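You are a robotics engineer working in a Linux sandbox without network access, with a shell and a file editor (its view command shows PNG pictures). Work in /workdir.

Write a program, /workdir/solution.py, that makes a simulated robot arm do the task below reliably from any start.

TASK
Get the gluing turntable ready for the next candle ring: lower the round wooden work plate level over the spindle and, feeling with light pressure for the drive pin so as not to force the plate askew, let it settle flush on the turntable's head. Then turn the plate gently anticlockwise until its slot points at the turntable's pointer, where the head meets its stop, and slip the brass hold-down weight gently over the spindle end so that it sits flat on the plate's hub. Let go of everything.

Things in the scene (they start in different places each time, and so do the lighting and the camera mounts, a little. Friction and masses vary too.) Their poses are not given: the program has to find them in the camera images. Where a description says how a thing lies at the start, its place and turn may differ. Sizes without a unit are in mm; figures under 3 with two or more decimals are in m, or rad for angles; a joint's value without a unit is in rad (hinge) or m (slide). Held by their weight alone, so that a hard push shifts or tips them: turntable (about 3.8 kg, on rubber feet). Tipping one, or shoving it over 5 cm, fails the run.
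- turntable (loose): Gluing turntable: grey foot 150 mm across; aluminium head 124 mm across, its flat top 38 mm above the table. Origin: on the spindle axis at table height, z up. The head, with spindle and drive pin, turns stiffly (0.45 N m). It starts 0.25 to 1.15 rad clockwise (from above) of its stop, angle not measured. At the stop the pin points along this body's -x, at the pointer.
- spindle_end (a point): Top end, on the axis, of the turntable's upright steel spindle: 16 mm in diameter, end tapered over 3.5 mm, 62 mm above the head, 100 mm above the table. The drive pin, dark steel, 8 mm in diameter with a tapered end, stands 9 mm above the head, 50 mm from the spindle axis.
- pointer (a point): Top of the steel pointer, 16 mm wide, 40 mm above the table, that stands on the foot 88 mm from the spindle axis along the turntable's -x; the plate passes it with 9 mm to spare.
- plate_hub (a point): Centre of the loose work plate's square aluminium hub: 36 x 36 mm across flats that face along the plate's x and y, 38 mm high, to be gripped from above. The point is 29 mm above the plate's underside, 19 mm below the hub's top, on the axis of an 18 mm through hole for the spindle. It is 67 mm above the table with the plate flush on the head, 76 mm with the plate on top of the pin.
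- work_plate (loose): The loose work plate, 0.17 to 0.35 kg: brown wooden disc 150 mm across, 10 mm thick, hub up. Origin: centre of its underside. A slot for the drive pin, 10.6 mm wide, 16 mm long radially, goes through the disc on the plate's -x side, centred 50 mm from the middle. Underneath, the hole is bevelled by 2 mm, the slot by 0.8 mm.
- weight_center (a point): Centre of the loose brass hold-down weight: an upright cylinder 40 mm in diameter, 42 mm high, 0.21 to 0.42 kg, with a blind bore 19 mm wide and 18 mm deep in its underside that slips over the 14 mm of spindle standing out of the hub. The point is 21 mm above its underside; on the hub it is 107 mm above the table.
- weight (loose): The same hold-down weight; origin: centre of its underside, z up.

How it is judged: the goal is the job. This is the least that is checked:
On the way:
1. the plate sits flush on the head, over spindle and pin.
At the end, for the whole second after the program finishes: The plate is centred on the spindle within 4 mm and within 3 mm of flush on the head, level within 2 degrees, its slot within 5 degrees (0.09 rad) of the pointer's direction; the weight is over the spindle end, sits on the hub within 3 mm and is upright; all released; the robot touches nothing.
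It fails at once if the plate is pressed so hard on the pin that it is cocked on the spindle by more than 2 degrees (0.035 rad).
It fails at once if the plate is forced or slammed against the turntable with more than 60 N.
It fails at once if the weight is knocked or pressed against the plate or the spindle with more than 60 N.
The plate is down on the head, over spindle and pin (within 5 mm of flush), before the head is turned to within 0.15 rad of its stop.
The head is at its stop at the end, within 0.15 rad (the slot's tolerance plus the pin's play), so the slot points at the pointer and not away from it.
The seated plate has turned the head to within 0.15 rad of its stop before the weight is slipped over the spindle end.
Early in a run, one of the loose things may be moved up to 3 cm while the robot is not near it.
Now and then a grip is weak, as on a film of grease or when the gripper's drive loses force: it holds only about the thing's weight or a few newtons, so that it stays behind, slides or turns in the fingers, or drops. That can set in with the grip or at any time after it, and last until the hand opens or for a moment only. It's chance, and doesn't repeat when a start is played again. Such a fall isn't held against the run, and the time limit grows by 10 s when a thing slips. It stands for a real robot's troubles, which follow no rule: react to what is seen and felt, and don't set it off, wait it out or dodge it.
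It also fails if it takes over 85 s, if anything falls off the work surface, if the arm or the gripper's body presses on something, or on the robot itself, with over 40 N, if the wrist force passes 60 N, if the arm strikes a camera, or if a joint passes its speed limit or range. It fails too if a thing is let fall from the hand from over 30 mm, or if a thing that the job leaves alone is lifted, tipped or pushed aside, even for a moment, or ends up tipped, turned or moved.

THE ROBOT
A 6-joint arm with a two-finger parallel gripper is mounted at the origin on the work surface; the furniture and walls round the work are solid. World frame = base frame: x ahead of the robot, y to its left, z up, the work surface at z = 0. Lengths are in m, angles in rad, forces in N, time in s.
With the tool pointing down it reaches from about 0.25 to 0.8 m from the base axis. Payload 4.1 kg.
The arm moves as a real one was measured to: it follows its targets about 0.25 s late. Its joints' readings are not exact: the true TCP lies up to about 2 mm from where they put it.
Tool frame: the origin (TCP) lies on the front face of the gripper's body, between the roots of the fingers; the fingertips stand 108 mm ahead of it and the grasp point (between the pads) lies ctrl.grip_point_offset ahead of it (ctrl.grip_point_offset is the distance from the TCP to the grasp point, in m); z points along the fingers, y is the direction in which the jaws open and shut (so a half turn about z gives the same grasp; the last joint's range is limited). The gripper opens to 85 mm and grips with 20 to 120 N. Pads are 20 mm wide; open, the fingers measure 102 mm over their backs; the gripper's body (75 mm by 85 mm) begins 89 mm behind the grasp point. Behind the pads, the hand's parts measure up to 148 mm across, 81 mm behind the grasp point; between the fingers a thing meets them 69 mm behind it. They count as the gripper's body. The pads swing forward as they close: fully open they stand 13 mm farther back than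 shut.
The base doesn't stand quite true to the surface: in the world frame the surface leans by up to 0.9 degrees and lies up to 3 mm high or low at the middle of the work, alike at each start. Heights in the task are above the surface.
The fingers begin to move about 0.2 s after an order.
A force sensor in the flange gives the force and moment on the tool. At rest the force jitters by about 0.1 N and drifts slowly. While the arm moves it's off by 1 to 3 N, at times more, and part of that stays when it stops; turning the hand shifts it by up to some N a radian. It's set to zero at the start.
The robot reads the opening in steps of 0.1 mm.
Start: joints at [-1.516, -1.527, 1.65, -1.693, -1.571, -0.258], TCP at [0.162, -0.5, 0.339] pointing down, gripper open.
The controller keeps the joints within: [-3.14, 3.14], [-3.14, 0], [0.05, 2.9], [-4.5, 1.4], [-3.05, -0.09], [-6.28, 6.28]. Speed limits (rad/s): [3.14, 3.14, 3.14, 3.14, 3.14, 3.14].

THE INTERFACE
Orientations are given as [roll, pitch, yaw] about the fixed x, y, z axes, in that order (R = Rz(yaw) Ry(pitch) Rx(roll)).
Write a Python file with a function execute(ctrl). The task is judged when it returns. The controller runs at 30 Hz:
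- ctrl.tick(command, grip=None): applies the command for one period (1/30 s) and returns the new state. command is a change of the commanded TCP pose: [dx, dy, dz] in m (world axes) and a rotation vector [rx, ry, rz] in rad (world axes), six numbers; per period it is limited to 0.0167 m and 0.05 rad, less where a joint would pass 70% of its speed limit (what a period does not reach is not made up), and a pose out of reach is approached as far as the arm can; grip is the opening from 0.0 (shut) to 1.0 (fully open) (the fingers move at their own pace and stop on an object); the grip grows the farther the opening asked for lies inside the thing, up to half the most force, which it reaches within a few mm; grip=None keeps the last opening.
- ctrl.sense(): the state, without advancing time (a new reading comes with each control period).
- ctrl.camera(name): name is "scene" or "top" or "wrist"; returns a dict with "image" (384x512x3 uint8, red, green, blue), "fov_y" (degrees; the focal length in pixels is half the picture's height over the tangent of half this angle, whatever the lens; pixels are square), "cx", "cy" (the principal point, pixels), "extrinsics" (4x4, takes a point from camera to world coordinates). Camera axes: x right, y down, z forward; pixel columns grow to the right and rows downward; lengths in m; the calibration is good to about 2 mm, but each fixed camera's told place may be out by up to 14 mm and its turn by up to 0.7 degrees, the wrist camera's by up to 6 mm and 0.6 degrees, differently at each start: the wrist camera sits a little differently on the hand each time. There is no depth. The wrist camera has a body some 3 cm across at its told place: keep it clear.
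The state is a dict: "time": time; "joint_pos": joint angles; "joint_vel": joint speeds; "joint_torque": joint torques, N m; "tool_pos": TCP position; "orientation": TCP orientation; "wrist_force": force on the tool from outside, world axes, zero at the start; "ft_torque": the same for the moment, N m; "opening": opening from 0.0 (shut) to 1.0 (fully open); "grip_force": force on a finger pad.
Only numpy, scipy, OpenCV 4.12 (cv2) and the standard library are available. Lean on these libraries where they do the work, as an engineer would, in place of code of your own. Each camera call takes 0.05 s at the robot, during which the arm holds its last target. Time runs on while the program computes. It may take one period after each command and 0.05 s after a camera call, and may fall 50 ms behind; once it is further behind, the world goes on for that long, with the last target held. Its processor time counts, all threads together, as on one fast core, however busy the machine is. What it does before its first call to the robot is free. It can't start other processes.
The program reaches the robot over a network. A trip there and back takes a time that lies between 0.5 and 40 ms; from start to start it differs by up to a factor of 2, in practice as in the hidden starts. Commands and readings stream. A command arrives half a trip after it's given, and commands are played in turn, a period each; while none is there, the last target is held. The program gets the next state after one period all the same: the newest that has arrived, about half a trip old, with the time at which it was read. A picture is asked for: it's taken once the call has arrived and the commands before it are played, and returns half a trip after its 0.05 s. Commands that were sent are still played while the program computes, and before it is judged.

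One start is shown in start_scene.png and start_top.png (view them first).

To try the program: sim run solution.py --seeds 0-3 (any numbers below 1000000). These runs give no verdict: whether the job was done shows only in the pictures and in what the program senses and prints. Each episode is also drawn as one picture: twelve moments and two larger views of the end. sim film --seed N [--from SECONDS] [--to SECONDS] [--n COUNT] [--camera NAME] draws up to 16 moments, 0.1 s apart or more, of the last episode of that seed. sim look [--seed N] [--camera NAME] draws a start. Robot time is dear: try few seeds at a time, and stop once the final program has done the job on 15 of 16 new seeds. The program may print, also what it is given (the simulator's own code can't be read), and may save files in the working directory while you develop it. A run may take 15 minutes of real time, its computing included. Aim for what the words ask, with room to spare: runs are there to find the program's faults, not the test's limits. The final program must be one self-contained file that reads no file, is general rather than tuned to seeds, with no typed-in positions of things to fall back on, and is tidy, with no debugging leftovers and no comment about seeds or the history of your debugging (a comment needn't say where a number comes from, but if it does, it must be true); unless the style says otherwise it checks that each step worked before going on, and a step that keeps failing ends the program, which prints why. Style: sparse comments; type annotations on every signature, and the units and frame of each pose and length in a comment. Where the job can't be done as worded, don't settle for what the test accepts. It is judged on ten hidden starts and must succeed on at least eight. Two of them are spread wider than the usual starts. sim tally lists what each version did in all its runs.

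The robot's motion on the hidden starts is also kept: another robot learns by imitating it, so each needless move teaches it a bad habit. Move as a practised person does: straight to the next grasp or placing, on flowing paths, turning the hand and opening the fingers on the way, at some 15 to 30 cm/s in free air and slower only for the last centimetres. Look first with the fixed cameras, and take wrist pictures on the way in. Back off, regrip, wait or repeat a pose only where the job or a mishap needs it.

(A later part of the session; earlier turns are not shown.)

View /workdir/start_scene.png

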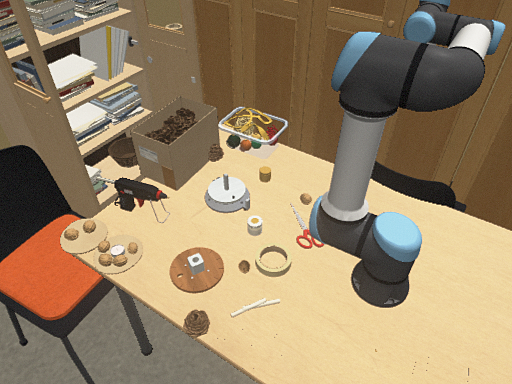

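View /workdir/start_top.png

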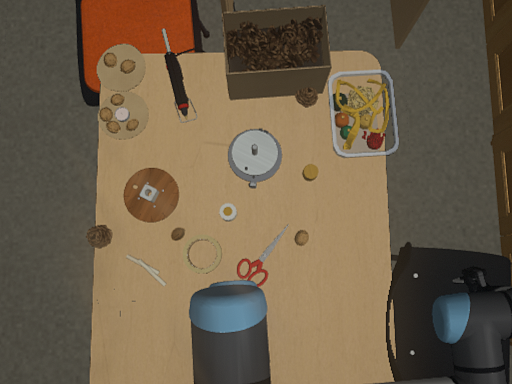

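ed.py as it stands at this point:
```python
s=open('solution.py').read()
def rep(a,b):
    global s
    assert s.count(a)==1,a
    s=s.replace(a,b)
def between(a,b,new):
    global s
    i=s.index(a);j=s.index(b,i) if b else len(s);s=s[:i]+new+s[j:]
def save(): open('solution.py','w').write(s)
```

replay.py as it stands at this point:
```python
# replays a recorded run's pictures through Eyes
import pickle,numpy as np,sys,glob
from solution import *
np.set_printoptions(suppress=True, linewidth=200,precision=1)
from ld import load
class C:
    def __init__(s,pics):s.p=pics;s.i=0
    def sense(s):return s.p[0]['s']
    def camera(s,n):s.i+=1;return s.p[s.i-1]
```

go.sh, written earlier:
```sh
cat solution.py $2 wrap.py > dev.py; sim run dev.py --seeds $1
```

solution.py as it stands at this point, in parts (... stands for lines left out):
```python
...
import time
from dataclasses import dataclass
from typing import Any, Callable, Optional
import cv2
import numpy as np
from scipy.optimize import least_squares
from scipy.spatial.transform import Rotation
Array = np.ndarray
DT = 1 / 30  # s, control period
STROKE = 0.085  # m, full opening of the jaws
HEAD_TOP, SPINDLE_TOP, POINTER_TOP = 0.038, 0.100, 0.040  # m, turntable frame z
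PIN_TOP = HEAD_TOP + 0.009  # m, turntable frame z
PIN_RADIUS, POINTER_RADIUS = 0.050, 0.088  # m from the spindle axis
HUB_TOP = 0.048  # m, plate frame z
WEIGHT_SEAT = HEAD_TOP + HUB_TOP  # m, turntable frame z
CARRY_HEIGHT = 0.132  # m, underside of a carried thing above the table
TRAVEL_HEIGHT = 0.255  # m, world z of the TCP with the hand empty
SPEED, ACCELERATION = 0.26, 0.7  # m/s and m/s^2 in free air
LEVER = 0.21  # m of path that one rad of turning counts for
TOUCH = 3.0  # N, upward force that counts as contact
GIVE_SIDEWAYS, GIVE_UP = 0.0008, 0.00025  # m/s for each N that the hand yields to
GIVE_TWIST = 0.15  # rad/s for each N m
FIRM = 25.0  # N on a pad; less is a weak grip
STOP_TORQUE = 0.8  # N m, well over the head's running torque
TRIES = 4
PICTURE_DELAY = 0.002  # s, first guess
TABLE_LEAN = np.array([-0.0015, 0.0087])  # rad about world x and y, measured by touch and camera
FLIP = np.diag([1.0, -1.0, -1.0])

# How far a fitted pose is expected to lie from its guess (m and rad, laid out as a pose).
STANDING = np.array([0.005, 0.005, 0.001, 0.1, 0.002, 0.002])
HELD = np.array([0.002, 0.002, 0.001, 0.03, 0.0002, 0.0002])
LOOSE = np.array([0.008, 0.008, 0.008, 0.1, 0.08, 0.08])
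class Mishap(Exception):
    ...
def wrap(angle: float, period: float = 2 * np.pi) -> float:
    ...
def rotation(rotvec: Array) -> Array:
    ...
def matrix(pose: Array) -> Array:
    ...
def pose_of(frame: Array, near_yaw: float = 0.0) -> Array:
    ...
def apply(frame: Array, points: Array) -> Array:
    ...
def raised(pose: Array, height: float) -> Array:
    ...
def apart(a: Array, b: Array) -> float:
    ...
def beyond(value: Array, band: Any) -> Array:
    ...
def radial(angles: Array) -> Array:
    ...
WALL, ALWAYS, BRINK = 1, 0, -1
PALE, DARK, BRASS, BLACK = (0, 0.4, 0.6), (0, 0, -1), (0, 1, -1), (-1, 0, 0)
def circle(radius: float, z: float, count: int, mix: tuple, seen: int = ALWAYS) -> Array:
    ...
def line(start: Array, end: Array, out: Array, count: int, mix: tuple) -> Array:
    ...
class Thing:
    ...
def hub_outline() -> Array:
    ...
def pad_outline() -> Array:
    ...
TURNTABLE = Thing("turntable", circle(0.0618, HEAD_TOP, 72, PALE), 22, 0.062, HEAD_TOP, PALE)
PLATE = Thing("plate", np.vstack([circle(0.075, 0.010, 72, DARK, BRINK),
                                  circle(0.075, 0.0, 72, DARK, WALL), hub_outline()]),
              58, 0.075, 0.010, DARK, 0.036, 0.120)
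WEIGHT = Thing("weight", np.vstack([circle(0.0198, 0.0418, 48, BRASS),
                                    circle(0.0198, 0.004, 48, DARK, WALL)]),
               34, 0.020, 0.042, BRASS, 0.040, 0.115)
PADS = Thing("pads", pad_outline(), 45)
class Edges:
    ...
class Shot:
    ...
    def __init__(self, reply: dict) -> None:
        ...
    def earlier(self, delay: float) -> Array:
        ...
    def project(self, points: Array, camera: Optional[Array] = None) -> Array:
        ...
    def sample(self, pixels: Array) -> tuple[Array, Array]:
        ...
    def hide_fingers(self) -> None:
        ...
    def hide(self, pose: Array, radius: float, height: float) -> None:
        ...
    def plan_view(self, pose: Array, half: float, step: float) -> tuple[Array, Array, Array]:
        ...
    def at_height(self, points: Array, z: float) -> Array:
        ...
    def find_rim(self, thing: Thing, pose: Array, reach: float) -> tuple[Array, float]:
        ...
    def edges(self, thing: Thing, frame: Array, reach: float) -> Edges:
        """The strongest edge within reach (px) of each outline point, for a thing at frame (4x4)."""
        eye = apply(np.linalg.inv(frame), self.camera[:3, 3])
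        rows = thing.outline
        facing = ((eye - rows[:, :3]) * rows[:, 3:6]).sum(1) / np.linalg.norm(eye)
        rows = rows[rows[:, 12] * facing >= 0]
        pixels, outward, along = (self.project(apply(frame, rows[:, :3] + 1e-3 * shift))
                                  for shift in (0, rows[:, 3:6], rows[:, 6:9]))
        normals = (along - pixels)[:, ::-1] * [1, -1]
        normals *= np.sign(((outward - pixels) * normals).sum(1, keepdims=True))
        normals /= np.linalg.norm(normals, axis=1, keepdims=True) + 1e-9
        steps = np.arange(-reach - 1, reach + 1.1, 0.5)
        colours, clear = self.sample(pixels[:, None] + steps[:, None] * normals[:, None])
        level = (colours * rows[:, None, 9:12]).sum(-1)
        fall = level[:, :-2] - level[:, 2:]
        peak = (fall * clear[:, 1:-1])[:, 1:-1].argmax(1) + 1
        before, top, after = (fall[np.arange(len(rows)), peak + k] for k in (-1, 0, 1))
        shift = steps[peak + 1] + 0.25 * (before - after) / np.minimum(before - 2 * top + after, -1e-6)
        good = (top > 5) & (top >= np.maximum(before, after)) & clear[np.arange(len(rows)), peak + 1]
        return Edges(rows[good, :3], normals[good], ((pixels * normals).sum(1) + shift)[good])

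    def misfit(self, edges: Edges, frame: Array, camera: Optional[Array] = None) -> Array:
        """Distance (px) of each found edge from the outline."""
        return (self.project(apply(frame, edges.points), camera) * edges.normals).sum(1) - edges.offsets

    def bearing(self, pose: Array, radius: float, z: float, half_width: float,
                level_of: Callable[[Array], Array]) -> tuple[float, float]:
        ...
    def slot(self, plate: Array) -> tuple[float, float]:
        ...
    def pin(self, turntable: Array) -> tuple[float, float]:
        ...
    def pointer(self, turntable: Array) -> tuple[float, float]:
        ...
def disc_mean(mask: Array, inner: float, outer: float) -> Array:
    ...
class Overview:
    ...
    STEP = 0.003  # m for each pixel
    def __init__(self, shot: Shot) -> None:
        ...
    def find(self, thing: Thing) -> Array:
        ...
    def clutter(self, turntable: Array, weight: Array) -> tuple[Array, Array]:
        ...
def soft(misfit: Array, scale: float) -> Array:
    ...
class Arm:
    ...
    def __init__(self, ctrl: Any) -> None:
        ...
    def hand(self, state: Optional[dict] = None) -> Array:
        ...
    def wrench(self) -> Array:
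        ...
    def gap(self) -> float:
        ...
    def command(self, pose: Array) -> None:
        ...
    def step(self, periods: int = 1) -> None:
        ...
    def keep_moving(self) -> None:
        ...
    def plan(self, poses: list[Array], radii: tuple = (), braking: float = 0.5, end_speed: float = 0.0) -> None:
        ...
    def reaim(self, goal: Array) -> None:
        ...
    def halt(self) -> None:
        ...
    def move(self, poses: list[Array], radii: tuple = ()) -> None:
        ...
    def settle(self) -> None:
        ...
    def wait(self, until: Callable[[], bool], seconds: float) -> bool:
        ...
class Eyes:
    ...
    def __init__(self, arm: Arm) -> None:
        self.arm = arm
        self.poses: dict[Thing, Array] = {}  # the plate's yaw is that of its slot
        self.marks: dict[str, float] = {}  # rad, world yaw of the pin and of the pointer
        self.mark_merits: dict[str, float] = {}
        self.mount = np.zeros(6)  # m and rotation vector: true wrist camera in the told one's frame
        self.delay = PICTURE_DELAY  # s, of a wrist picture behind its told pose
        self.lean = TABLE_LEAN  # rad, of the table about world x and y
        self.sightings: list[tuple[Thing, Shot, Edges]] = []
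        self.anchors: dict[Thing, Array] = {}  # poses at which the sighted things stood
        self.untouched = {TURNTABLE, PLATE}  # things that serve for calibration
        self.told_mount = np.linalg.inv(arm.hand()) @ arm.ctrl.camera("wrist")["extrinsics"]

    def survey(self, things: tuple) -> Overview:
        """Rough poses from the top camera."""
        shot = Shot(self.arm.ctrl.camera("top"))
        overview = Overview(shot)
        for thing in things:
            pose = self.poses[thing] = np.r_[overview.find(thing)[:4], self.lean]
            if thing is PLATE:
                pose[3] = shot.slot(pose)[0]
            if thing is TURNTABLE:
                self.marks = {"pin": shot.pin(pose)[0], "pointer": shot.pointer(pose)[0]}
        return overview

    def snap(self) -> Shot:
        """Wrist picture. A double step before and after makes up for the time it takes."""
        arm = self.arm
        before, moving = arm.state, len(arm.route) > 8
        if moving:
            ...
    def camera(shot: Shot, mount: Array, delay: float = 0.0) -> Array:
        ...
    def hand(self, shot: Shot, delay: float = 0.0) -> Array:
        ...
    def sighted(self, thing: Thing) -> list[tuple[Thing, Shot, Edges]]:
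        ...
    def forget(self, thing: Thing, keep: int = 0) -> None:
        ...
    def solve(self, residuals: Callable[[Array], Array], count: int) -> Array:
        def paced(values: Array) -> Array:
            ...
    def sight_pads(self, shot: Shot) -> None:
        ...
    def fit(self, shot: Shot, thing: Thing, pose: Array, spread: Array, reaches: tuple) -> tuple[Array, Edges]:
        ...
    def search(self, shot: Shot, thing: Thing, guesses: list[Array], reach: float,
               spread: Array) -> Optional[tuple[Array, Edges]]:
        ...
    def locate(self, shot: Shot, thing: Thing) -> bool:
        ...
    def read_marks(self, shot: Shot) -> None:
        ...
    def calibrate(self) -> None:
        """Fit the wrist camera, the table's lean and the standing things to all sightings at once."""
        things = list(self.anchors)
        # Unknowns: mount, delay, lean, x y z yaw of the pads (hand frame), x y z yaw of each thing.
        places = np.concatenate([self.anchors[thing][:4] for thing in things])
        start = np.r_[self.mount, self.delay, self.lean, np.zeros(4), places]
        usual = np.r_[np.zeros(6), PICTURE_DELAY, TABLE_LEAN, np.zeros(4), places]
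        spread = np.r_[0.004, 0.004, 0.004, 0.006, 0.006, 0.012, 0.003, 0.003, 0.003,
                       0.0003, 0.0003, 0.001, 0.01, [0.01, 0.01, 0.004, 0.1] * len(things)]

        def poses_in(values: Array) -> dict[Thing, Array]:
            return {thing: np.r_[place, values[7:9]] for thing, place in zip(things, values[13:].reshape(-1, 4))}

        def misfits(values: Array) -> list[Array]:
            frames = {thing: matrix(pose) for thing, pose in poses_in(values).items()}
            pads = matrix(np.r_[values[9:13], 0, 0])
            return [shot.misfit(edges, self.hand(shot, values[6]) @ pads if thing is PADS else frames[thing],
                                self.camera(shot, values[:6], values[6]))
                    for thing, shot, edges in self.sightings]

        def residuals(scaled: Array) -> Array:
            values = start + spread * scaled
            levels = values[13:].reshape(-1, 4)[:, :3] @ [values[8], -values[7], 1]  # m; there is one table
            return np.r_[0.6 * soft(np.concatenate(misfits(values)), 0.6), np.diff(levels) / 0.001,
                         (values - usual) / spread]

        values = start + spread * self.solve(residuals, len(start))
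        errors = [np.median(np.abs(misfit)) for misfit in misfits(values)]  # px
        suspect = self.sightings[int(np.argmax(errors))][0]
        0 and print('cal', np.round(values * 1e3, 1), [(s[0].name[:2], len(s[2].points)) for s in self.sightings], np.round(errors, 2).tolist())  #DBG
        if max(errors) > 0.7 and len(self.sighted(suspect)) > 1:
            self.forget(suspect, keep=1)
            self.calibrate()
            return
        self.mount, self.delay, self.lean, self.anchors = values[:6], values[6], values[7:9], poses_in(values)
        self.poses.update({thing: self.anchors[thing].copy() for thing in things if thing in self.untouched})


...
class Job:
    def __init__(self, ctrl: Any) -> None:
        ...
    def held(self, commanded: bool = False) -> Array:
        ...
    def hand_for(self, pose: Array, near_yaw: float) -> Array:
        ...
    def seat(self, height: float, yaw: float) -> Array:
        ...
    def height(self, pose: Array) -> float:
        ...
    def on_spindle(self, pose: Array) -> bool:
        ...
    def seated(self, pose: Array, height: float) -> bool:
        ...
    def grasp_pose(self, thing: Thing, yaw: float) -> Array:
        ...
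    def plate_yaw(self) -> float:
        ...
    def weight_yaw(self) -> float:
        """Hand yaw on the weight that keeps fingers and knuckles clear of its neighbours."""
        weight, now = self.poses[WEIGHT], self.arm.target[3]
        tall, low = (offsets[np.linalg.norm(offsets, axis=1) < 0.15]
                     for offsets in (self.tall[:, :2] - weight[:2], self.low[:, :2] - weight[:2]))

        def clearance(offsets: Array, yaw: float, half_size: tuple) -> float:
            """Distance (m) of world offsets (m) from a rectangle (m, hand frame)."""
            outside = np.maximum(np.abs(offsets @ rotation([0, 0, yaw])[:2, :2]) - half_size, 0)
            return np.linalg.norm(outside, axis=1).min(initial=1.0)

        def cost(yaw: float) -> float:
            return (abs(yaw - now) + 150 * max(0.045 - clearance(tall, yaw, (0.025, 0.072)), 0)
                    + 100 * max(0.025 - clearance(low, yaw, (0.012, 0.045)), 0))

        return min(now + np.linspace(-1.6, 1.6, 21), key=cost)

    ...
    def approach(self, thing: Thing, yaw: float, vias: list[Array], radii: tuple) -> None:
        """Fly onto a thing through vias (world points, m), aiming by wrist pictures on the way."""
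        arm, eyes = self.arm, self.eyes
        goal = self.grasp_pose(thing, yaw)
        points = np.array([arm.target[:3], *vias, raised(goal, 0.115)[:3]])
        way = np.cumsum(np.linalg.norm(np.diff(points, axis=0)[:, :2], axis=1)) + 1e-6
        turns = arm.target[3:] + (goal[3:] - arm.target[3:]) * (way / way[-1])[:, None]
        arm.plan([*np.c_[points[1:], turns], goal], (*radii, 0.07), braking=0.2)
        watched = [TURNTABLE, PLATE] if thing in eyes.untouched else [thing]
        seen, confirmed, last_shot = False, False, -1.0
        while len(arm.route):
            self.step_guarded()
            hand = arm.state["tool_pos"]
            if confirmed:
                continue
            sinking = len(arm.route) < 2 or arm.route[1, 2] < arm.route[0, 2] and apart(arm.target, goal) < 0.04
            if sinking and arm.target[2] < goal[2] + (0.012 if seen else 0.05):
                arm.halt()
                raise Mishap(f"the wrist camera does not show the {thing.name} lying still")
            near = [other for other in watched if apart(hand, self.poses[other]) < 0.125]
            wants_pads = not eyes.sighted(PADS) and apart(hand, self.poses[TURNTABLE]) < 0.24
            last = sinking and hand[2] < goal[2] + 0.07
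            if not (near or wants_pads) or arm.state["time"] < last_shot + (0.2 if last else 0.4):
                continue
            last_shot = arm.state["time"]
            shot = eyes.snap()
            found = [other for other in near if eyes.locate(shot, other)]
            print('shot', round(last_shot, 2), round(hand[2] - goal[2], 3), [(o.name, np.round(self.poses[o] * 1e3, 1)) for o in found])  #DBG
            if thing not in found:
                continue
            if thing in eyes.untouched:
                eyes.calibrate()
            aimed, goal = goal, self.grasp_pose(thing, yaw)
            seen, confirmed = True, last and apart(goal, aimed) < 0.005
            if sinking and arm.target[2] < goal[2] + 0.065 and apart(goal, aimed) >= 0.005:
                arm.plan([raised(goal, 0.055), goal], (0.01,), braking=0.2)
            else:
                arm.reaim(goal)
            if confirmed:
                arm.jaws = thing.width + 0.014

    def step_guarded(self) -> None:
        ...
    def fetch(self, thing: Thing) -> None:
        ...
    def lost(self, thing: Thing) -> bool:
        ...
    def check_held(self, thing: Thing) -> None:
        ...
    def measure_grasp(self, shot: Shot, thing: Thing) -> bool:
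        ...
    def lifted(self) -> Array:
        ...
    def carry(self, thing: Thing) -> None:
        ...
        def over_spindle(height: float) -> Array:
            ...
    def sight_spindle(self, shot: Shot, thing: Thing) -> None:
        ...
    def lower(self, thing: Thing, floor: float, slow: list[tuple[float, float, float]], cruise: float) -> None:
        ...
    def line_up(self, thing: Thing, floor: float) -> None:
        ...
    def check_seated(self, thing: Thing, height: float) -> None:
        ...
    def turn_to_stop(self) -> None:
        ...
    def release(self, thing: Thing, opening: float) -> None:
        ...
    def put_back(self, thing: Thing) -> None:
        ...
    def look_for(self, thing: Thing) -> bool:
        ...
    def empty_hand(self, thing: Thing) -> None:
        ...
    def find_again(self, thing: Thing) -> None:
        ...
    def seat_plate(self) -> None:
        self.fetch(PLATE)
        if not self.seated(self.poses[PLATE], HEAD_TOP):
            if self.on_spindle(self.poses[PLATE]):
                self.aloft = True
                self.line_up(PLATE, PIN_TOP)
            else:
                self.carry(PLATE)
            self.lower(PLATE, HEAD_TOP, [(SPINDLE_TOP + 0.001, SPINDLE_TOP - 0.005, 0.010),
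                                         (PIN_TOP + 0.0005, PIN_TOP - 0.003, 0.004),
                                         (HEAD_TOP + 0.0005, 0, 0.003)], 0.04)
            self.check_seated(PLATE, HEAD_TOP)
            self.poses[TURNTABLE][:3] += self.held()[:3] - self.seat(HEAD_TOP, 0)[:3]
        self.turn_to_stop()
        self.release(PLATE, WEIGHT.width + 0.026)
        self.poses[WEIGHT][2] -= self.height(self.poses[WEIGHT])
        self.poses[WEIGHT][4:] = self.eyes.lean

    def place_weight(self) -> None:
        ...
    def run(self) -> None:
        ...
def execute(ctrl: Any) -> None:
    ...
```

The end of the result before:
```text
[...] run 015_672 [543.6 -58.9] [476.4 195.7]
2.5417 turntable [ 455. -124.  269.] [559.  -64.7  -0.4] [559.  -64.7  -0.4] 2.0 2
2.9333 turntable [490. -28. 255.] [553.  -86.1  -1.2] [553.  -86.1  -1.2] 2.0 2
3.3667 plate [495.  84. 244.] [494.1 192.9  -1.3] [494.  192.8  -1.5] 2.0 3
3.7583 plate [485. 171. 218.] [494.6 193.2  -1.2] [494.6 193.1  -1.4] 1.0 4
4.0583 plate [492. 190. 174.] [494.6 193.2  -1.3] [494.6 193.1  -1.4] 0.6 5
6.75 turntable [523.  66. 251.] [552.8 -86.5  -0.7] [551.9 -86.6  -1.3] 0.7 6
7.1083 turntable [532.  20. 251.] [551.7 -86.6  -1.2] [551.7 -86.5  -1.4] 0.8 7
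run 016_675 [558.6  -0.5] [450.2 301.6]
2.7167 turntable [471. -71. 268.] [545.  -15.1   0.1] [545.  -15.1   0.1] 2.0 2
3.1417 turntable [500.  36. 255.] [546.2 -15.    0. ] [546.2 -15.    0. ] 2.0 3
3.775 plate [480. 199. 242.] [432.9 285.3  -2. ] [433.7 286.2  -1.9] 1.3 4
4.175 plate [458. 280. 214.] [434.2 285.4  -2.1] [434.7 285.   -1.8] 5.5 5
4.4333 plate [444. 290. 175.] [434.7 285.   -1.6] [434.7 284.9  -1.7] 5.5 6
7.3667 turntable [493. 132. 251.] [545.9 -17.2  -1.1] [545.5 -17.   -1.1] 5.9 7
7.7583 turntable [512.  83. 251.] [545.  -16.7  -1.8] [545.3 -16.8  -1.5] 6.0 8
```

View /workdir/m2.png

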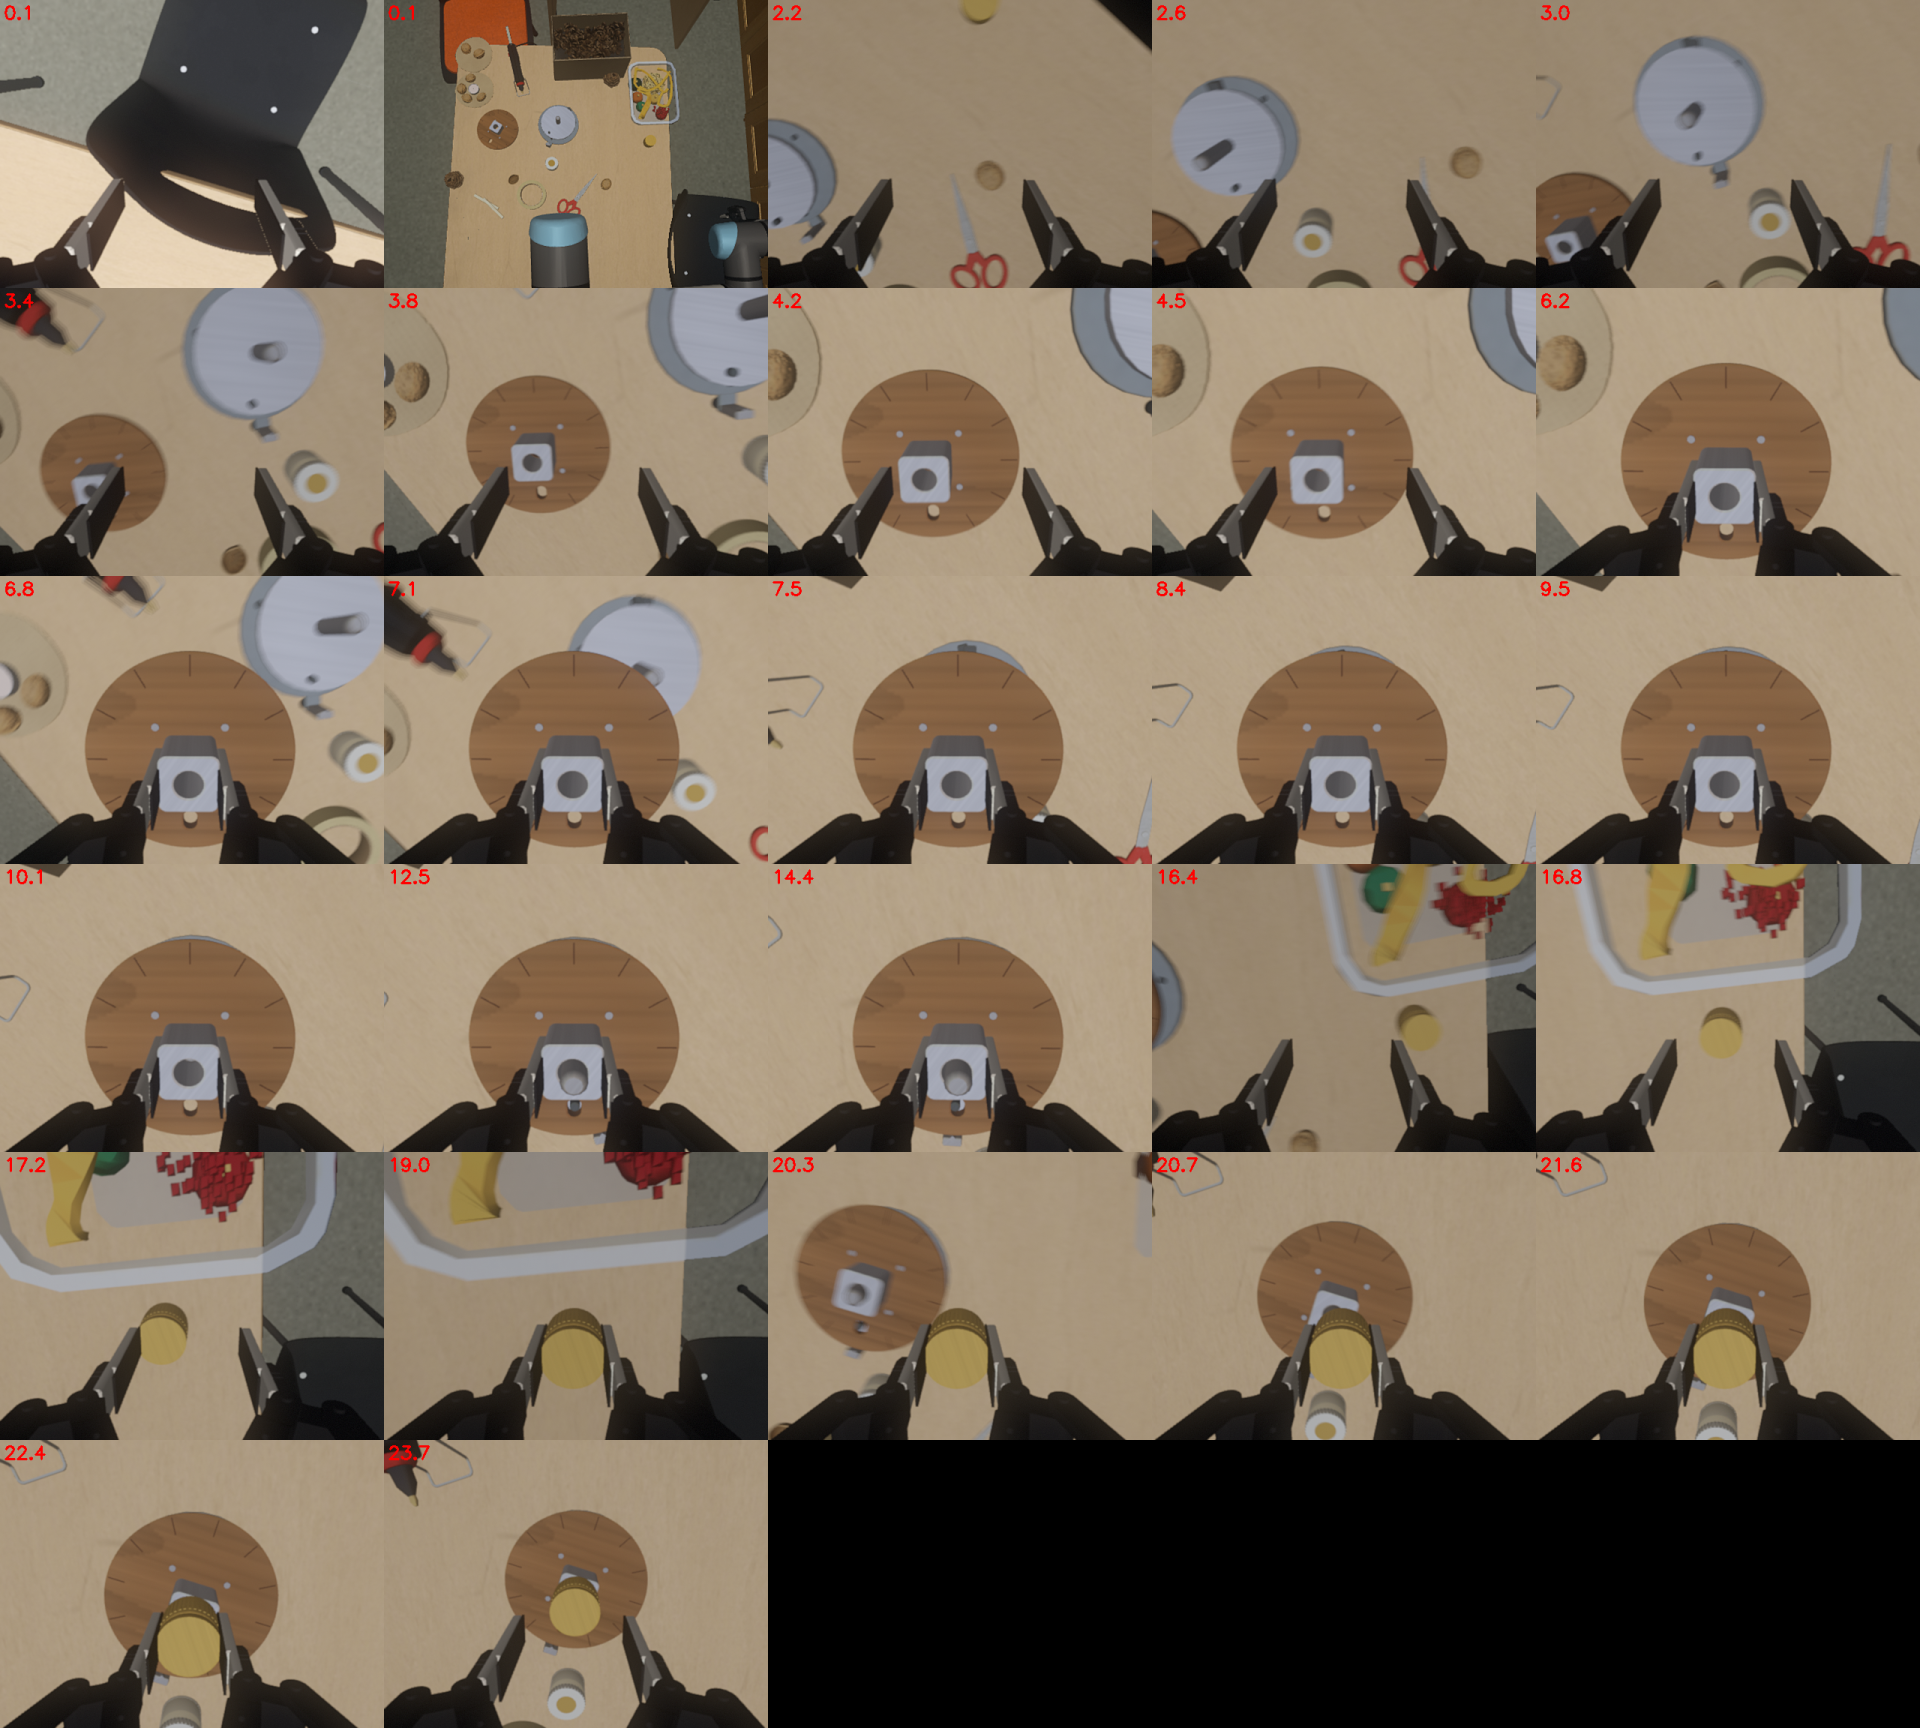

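```bash
cd /workdir; cp solution.py sol_old.py; python3 - <<'E'
from ed import *
between("        steps = np.arange(-reach - 1","    def misfit",'''        steps = np.arange(-reach - 5, reach + 5.1, 0.5)
        colours, clear = self.sample(pixels[:, None] + steps[:, None] * normals[:, None])
        level = (colours * rows[:, None, 9:12]).sum(-1)
        steps, clear, fall = steps[1:-1], clear[:, 1:-1], level[:, :-2] - level[:, 2:]
        each, peak = np.arange(len(rows)), (fall * clear * (np.abs(steps) <= reach)).argmax(1)
        # An edge smeared by motion lies at the middle of its slope.
        excess = fall - 0.5 * fall[each, peak, None]
        stretch = np.cumsum(excess <= 0, axis=1)
        excess = np.maximum(excess, 0) * (stretch == stretch[each, peak, None])
        shift = excess @ steps / (excess.sum(1) + 1e-9)
        good = (fall[each, peak] > 4) & clear[each, peak] & (np.abs(shift) <= reach)
        return Edges(rows[good, :3], normals[good], ((pixels * normals).sum(1) + shift)[good])

''')
rep("PICTURE_DELAY = 0.002","PICTURE_DELAY = 0.003")
rep("0.012, 0.003, 0.003, 0.003,","0.012, 0.005, 0.003, 0.003,")
save()
E
cat > t13.py <<'E'
from replay import *
import sol_old,solution
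class C2(C):
    def sense(s):return s.p[max(s.i-1,0)]['s']
for k in sys.argv[1:]:
 for M in (sol_old,solution):
  log,pics=load(k);c=C2(pics);e=M.Eyes(M.Arm(c));T,P=M.TURNTABLE,M.PLATE;e.survey((T,P,M.WEIGHT));o=[]
  while c.i<len(pics):
    p=pics[c.i];e.arm.state=log[p['i']-2];s=e.snap();h=e.hand(s);d=apart(h[:3,3],e.poses[T])
    held=p['s']['grip_force']>5
    if held:
        e.untouched.discard(P)
        if d<.02:break
        g=pose_of(h@matrix(np.array([0,0,-.12,0,0,0])));o.append('h%d'%len(e.fit(s,P,g,M.HELD,(4,2))[1].points));s.hide(g,.077,.01)
    for t in (T,) if held else (T,P):
        if apart(h[:3,3],e.poses[t])<(.17 if held else .125 if t is T else .18):
          if e.locate(s,t):
            o.append('%s%d'%(t.name[0],len(e.sightings[-1][2].points)))
            if held or t is P:e.calibrate()
          else:o.append(t.name[0]+'-')
  print(k,*o,e.poses[T][:3]*1e3,round(e.delay*1e3,1),e.lean*1e3,len(e.sightings),np.round(list(e.marks.values()),3).tolist())
E
python3 t13.py 011_639 012_642 013_640 014_641 015_672 016_675 2 8 9 10
```

```text
011_639 t43 t29 t30 p- p117 p119 p109 h97 h98 t31 h97 t- [534.6  10.6  -1.4] 11.7 [-3.4  9.2] 6 [2.503, 2.757]
011_639 t59 t46 t43 p61 p119 p119 p114 h98 h98 t38 h98 t25 [534.3   8.5  -0.5] 13.2 [-4.7  9.5] 10 [2.467, 2.747]
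012_642 t72 t66 p119 p124 p118 h85 h78 t53 h91 t30 [549.4  84.9  -1.3] 1.1 [-3.3 11. ] 8 [2.44, 2.988]
012_642 t72 t66 p120 p123 p120 h91 h76 t53 h85 t31 [549.3  85.   -0.9] 0.9 [-3.4 10.6] 8 [2.443, 2.992]
013_640 t62 t72 p98 p118 p119 p114 h97 h97 t47 h97 t34 [535.6  24.9  -1.3] 1.2 [-1.8  9.5] 9 [2.339, -3.062]
013_640 t62 t72 p103 p118 p116 p114 h97 h97 t48 h97 t35 [535.5  25.   -1.4] 1.4 [-1.6  9.8] 9 [2.338, -3.062]
014_641 t65 t72 p104 p117 p120 p116 h95 h95 t37 h96 t42 [579.3  41.1  -1.4] 0.9 [-3.3  8.9] 9 [3.099, -2.806]
014_641 t65 t72 p102 p118 p121 p114 h98 h98 t36 h97 t42 [579.4  41.1  -1.5] 0.9 [-3.5  9. ] 9 [3.1, -2.805]
015_672 t45 t72 p105 p123 p117 h99 h96 t42 h96 t48 [551.7 -86.5  -1.4] 0.8 [-0.8 10.7] 7 [2.003, 2.799]
015_672 t45 t72 p104 p123 p115 h100 h97 t43 h97 t48 [551.8 -86.5  -1.5] 0.8 [-0.6 10.5] 7 [2.003, 2.798]
016_675 t72 t71 p104 p114 p112 h97 h94 t28 h98 t27 [545.3 -16.8  -1.5] 6.0 [-2.5  9.2] 8 [2.356, -3.134]
016_675 t72 t72 p107 p115 p113 h97 h95 t28 h98 t27 [545.3 -16.8  -0.6] 6.1 [-3.   9.5] 8 [2.354, -3.134]
2 t69 t72 p83 p117 h95 t38 h93 t38 [598.6  18.5  -1. ] 4.1 [-4.7  8. ] 7 [2.169, 2.761]
2 t69 t72 p83 p117 h94 t38 h91 t38 [598.8  18.7  -2. ] 5.1 [-4.9  8.5] 7 [2.169, 2.757]
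8 t56 t72 p118 p118 p96 h69 h66 t57 h70 t43 [578.8  11.8  -1.7] 0.7 [3.1 8.6] 7 [2.38, -3.116]
8 t56 t72 p118 p120 p104 h68 h76 t57 h68 t42 [578.7  11.8  -1.8] 0.6 [4. 8.] 7 [2.381, -3.116]
9 t62 t72 p- p113 p118 p111 h70 h70 t33 h74 t34 [540.7  43.6  -1. ] 4.3 [-3.5  9.7] 8 [3.043, -2.881]
9 t62 t72 p- p115 p118 p111 h70 h73 t32 h78 t34 [540.8  43.5  -0.7] 4.2 [-3.8  9.1] 8 [3.043, -2.88]
10 t65 t72 p86 p117 p118 h94 h95 t37 h99 t32 [ 534.9 -145.5   -0.2] 4.8 [-4.4  9.5] 8 [2.894, -2.879]
10 t65 t72 p94 p117 p117 h95 h98 t37 h100 t32 [ 534.9 -145.3   -0.4] 5.0 [-3.7  9.9] 8 [2.895, -2.878]
```

```bash
cd /workdir; python3 - <<'E'
from ed import *
rep('''        self.marks: dict[str, float] = {}''','''        self.rough: dict[Thing, Array] = {}  # poses as the top camera showed them
        self.marks: dict[str, float] = {}''')
rep('''                self.marks = {"pin": shot.pin(pose)[0], "pointer": shot.pointer(pose)[0]}
        return overview
''','''                self.marks = {"pin": shot.pin(pose)[0], "pointer": shot.pointer(pose)[0]}
            self.rough.setdefault(thing, pose.copy())
        return overview

    def top_error(self) -> Array:
        """Shift (m, world x and y) from where the top camera shows things to where the wrist camera does."""
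        return np.mean([(pose - self.rough[thing])[:2] for thing, pose in self.anchors.items()], 0)
''')
rep('''        tall, low = (offsets[np.linalg.norm(offsets, axis=1) < 0.15]
                     for offsets in (self.tall[:, :2] - weight[:2], self.low[:, :2] - weight[:2]))''','''        shown = weight[:2] - self.eyes.top_error()
        tall, low = (offsets[np.linalg.norm(offsets, axis=1) < 0.15]
                     for offsets in (self.tall[:, :2] - shown, self.low[:, :2] - shown))''')
rep('''        self.poses[WEIGHT][2] -= self.height''','''        self.poses[WEIGHT][:2] += self.eyes.top_error()
        self.poses[WEIGHT][2] -= self.height''')
rep("(*radii, 0.07), braking=0.2)","(*radii, 0.07), braking=0.16)")
rep("if apart(hand, self.poses[other]) < 0.125]","if apart(hand, self.poses[other]) < (0.17 if other is thing else 0.125)]")
rep('''            if thing not in found:
                continue
            if thing in eyes.untouched:
''','''            if thing not in found:
                if found and not seen:
                    self.poses[thing][:2] = eyes.rough[thing][:2] + eyes.top_error()
                    goal = self.grasp_pose(thing, yaw)
                    arm.reaim(goal)
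                continue
            if thing in eyes.untouched:
''')
rep("self.held()[:3] - self.seat(HEAD_TOP, 0)[:3]","self.held()[:3] - self.seat(HEAD_TOP - PRESSED_IN, 0)[:3]")
rep('''GIVE_SIDEWAYS, GIVE_UP =''','''PRESSED_IN = 0.0007  # m that the hand goes on before a contact is felt
GIVE_SIDEWAYS, GIVE_UP =''')
save()
E
cat > f2.py <<'E'

# emulated losses of grip: PLAN = [(thing, phase test, seconds, opening)]
_init=Job.__init__
def init(self,c):
    global JOB; JOB=self; _init(self,c)
Job.__init__=init
_ev={'until':0,'k':0}
def HOOK(s,grip):
    j=JOB
    if s['time']<_ev['until']: return _ev['g']
    if _ev['k']<len(PLAN) and s['grip_force']>30:
        th,test,dur,gap=PLAN[_ev['k']]
        if th in j.homes and (th is WEIGHT or WEIGHT not in j.homes) and test(j,j.held()):
            _ev.update(until=s['time']+dur,g=gap/STROKE,k=_ev['k']+1);print('INJECT',s['time'],np.round(j.held()*1e3));return _ev['g']
    return grip
E
cat f2.py - > f3.py <<'E'
PLAN=[(PLATE,lambda j,p:j.aloft and j.height(p)>.0005,.25,.040),
      (PLATE,lambda j,p:j.on_spindle(p) and j.height(p)<.062,.25,.040),
      (PLATE,lambda j,p:j.on_spindle(p) and not j.aloft and wrap(p[3]-j.eyes.marks['pin'])>.1,.5,.0362),
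      (WEIGHT,lambda j,p:j.on_spindle(p),.25,.044)]
E
sh go.sh 106-106 f3.py | grep -v drawn
```

```text
seed 106: ran (49.69 s, 0.24 s of it while the program computed)
  peaks (forces smoothed over 0.04 s; joint_speed as a share of its limit): {'wrist_N': 49.59, 'joint_speed': 0.36}
  printed:
    runs/017_832.pkl
    {'turntable': array([591., -66.,   0.,   0.]), 'plate': array([  478.,   187.,     0., -1032.]), 'weight': array([ 309., -298.,    0.,    0.])} {'pin': 2.842177464503651, 'pointer': 3.108647136207267}
    shot 2.08 0.165 []
    shot 2.52 0.15 [('turntable', array([591.8, -56.3,  -0.3,  77.8,  -1.5,   8.7]))]
    shot 2.92 0.136 [('turntable', array([592.2, -56.8,  -0.7, 170.2,  -1.4,   8.7]))]
    shot 3.32 0.125 [('plate', array([  477.4,   198.7,    -0.7, -1036.4,    -0.1,     8.1]))]
    shot 3.74 0.108 [('plate', array([  478. ,   198.9,    -1.4, -1039.9,    -1.8,     6. ]))]
    shot 4.04 0.069 [('plate', array([  478.3,   198.6,    -1. , -1037.4,    -1.5,     5.4]))]
    INJECT 5.4 [  478.   199.    -0. -1039.    -2.     7.]
      loose 111 [    0.2    -0.2  -128.6 -1561.3     3.5     0.2]
    6.2 s, try 1: the grip on the plate is weak
    found 6.8 [  478.3   198.2    -1.2 -1020.6    -1.5     5.6] 120
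    shot 6.95 0.133 [('plate', array([  478.3,   198.2,    -1.2, -1022.1,    -1.6,     5.1]))]
    shot 7.38 0.129 [('plate', array([  478.4,   198.3,    -1.2, -1022.9,    -1.5,     4.7]))]
    shot 7.82 0.096 [('plate', array([  478.3,   198.4,    -1. , -1022. ,    -1. ,     4.8]))]
    shot 8.02 0.067 [('plate', array([  478.3,   198.5,    -1. , -1023.2,    -0.9,     4.9]))]
      loose 98 [    0.3    -0.1  -125.4 -1579.1     1.2    -4.8]
    INJECT 14.075 [ 593.  -56.   60. 2830.    5.    1.]
    touch 14.61 47.8 [-5.4  1.3 26.8  0.6  1.9 -0. ]
    touch 15.38 48.5 [ 0.3  0.3  3.1  0.2  0.  -0. ]
    23.5 s, try 2: the plate is stuck 10 mm above its place
    found 26.84 [ 479.2  198.7   -1.1 2745.6   -0.4    7.5] 115
    lowered 34.23 -0.42 [-1.2  0.6  3.8  0.2  0.3  0. ] [-0.13  0.07] [-2.  8.] 1.4 ['pa', 'tu', 'tu', 'pl', 'pl', 'pl', 'tu', 'tu', 'tu']
    INJECT 34.925 [ 592.  -56.   36. 2918.   -1.    7.]
    35.2 s, try 3: the grip on the plate is too weak to turn it
    found 35.99 [ 592.   -56.2   36.2 3043.5    0.6    7. ] 105
    stop 38.95 0.07074468862246697
    shot 40.85 0.124 [('weight', array([ 316.7, -314.5,    0.8,    0.2,   -1.6,    8.6]))]
    shot 41.27 0.116 [('weight', array([ 316.4, -314.8,    1. ,    0.2,   -1. ,    8.9]))]
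    shot 41.67 0.072 [('weight', array([ 316. , -315.2,    0.8,    0.3,    0.3,    8.9]))]
    shot 41.88 0.047 [('weight', array([ 316. , -315.3,    0.7,    0.5,    1.5,    8.9]))]
    plate off [0.37286181 1.33478252]
    INJECT 46.4 [592. -56.  94.   0.  -2.   8.]
    lowered 46.93 0.89 [-4.9  2.1 24.6  0.3  1.4 -0. ] [-0.01  0.14] [-2.  8.] 1.4 ['pa', 'tu', 'tu', 'pl', 'pl', 'pl', 'tu', 'tu', 'tu']
      loose 56 [   2.2   -0.  -116.8 1564.5   -3.2   13.9]
    final 48.33 [-0.1 -1.4  0.9  0.4 12.3  1.2]
    Done: the plate is seated and at its stop, and the weight is on the hub
1 run
```

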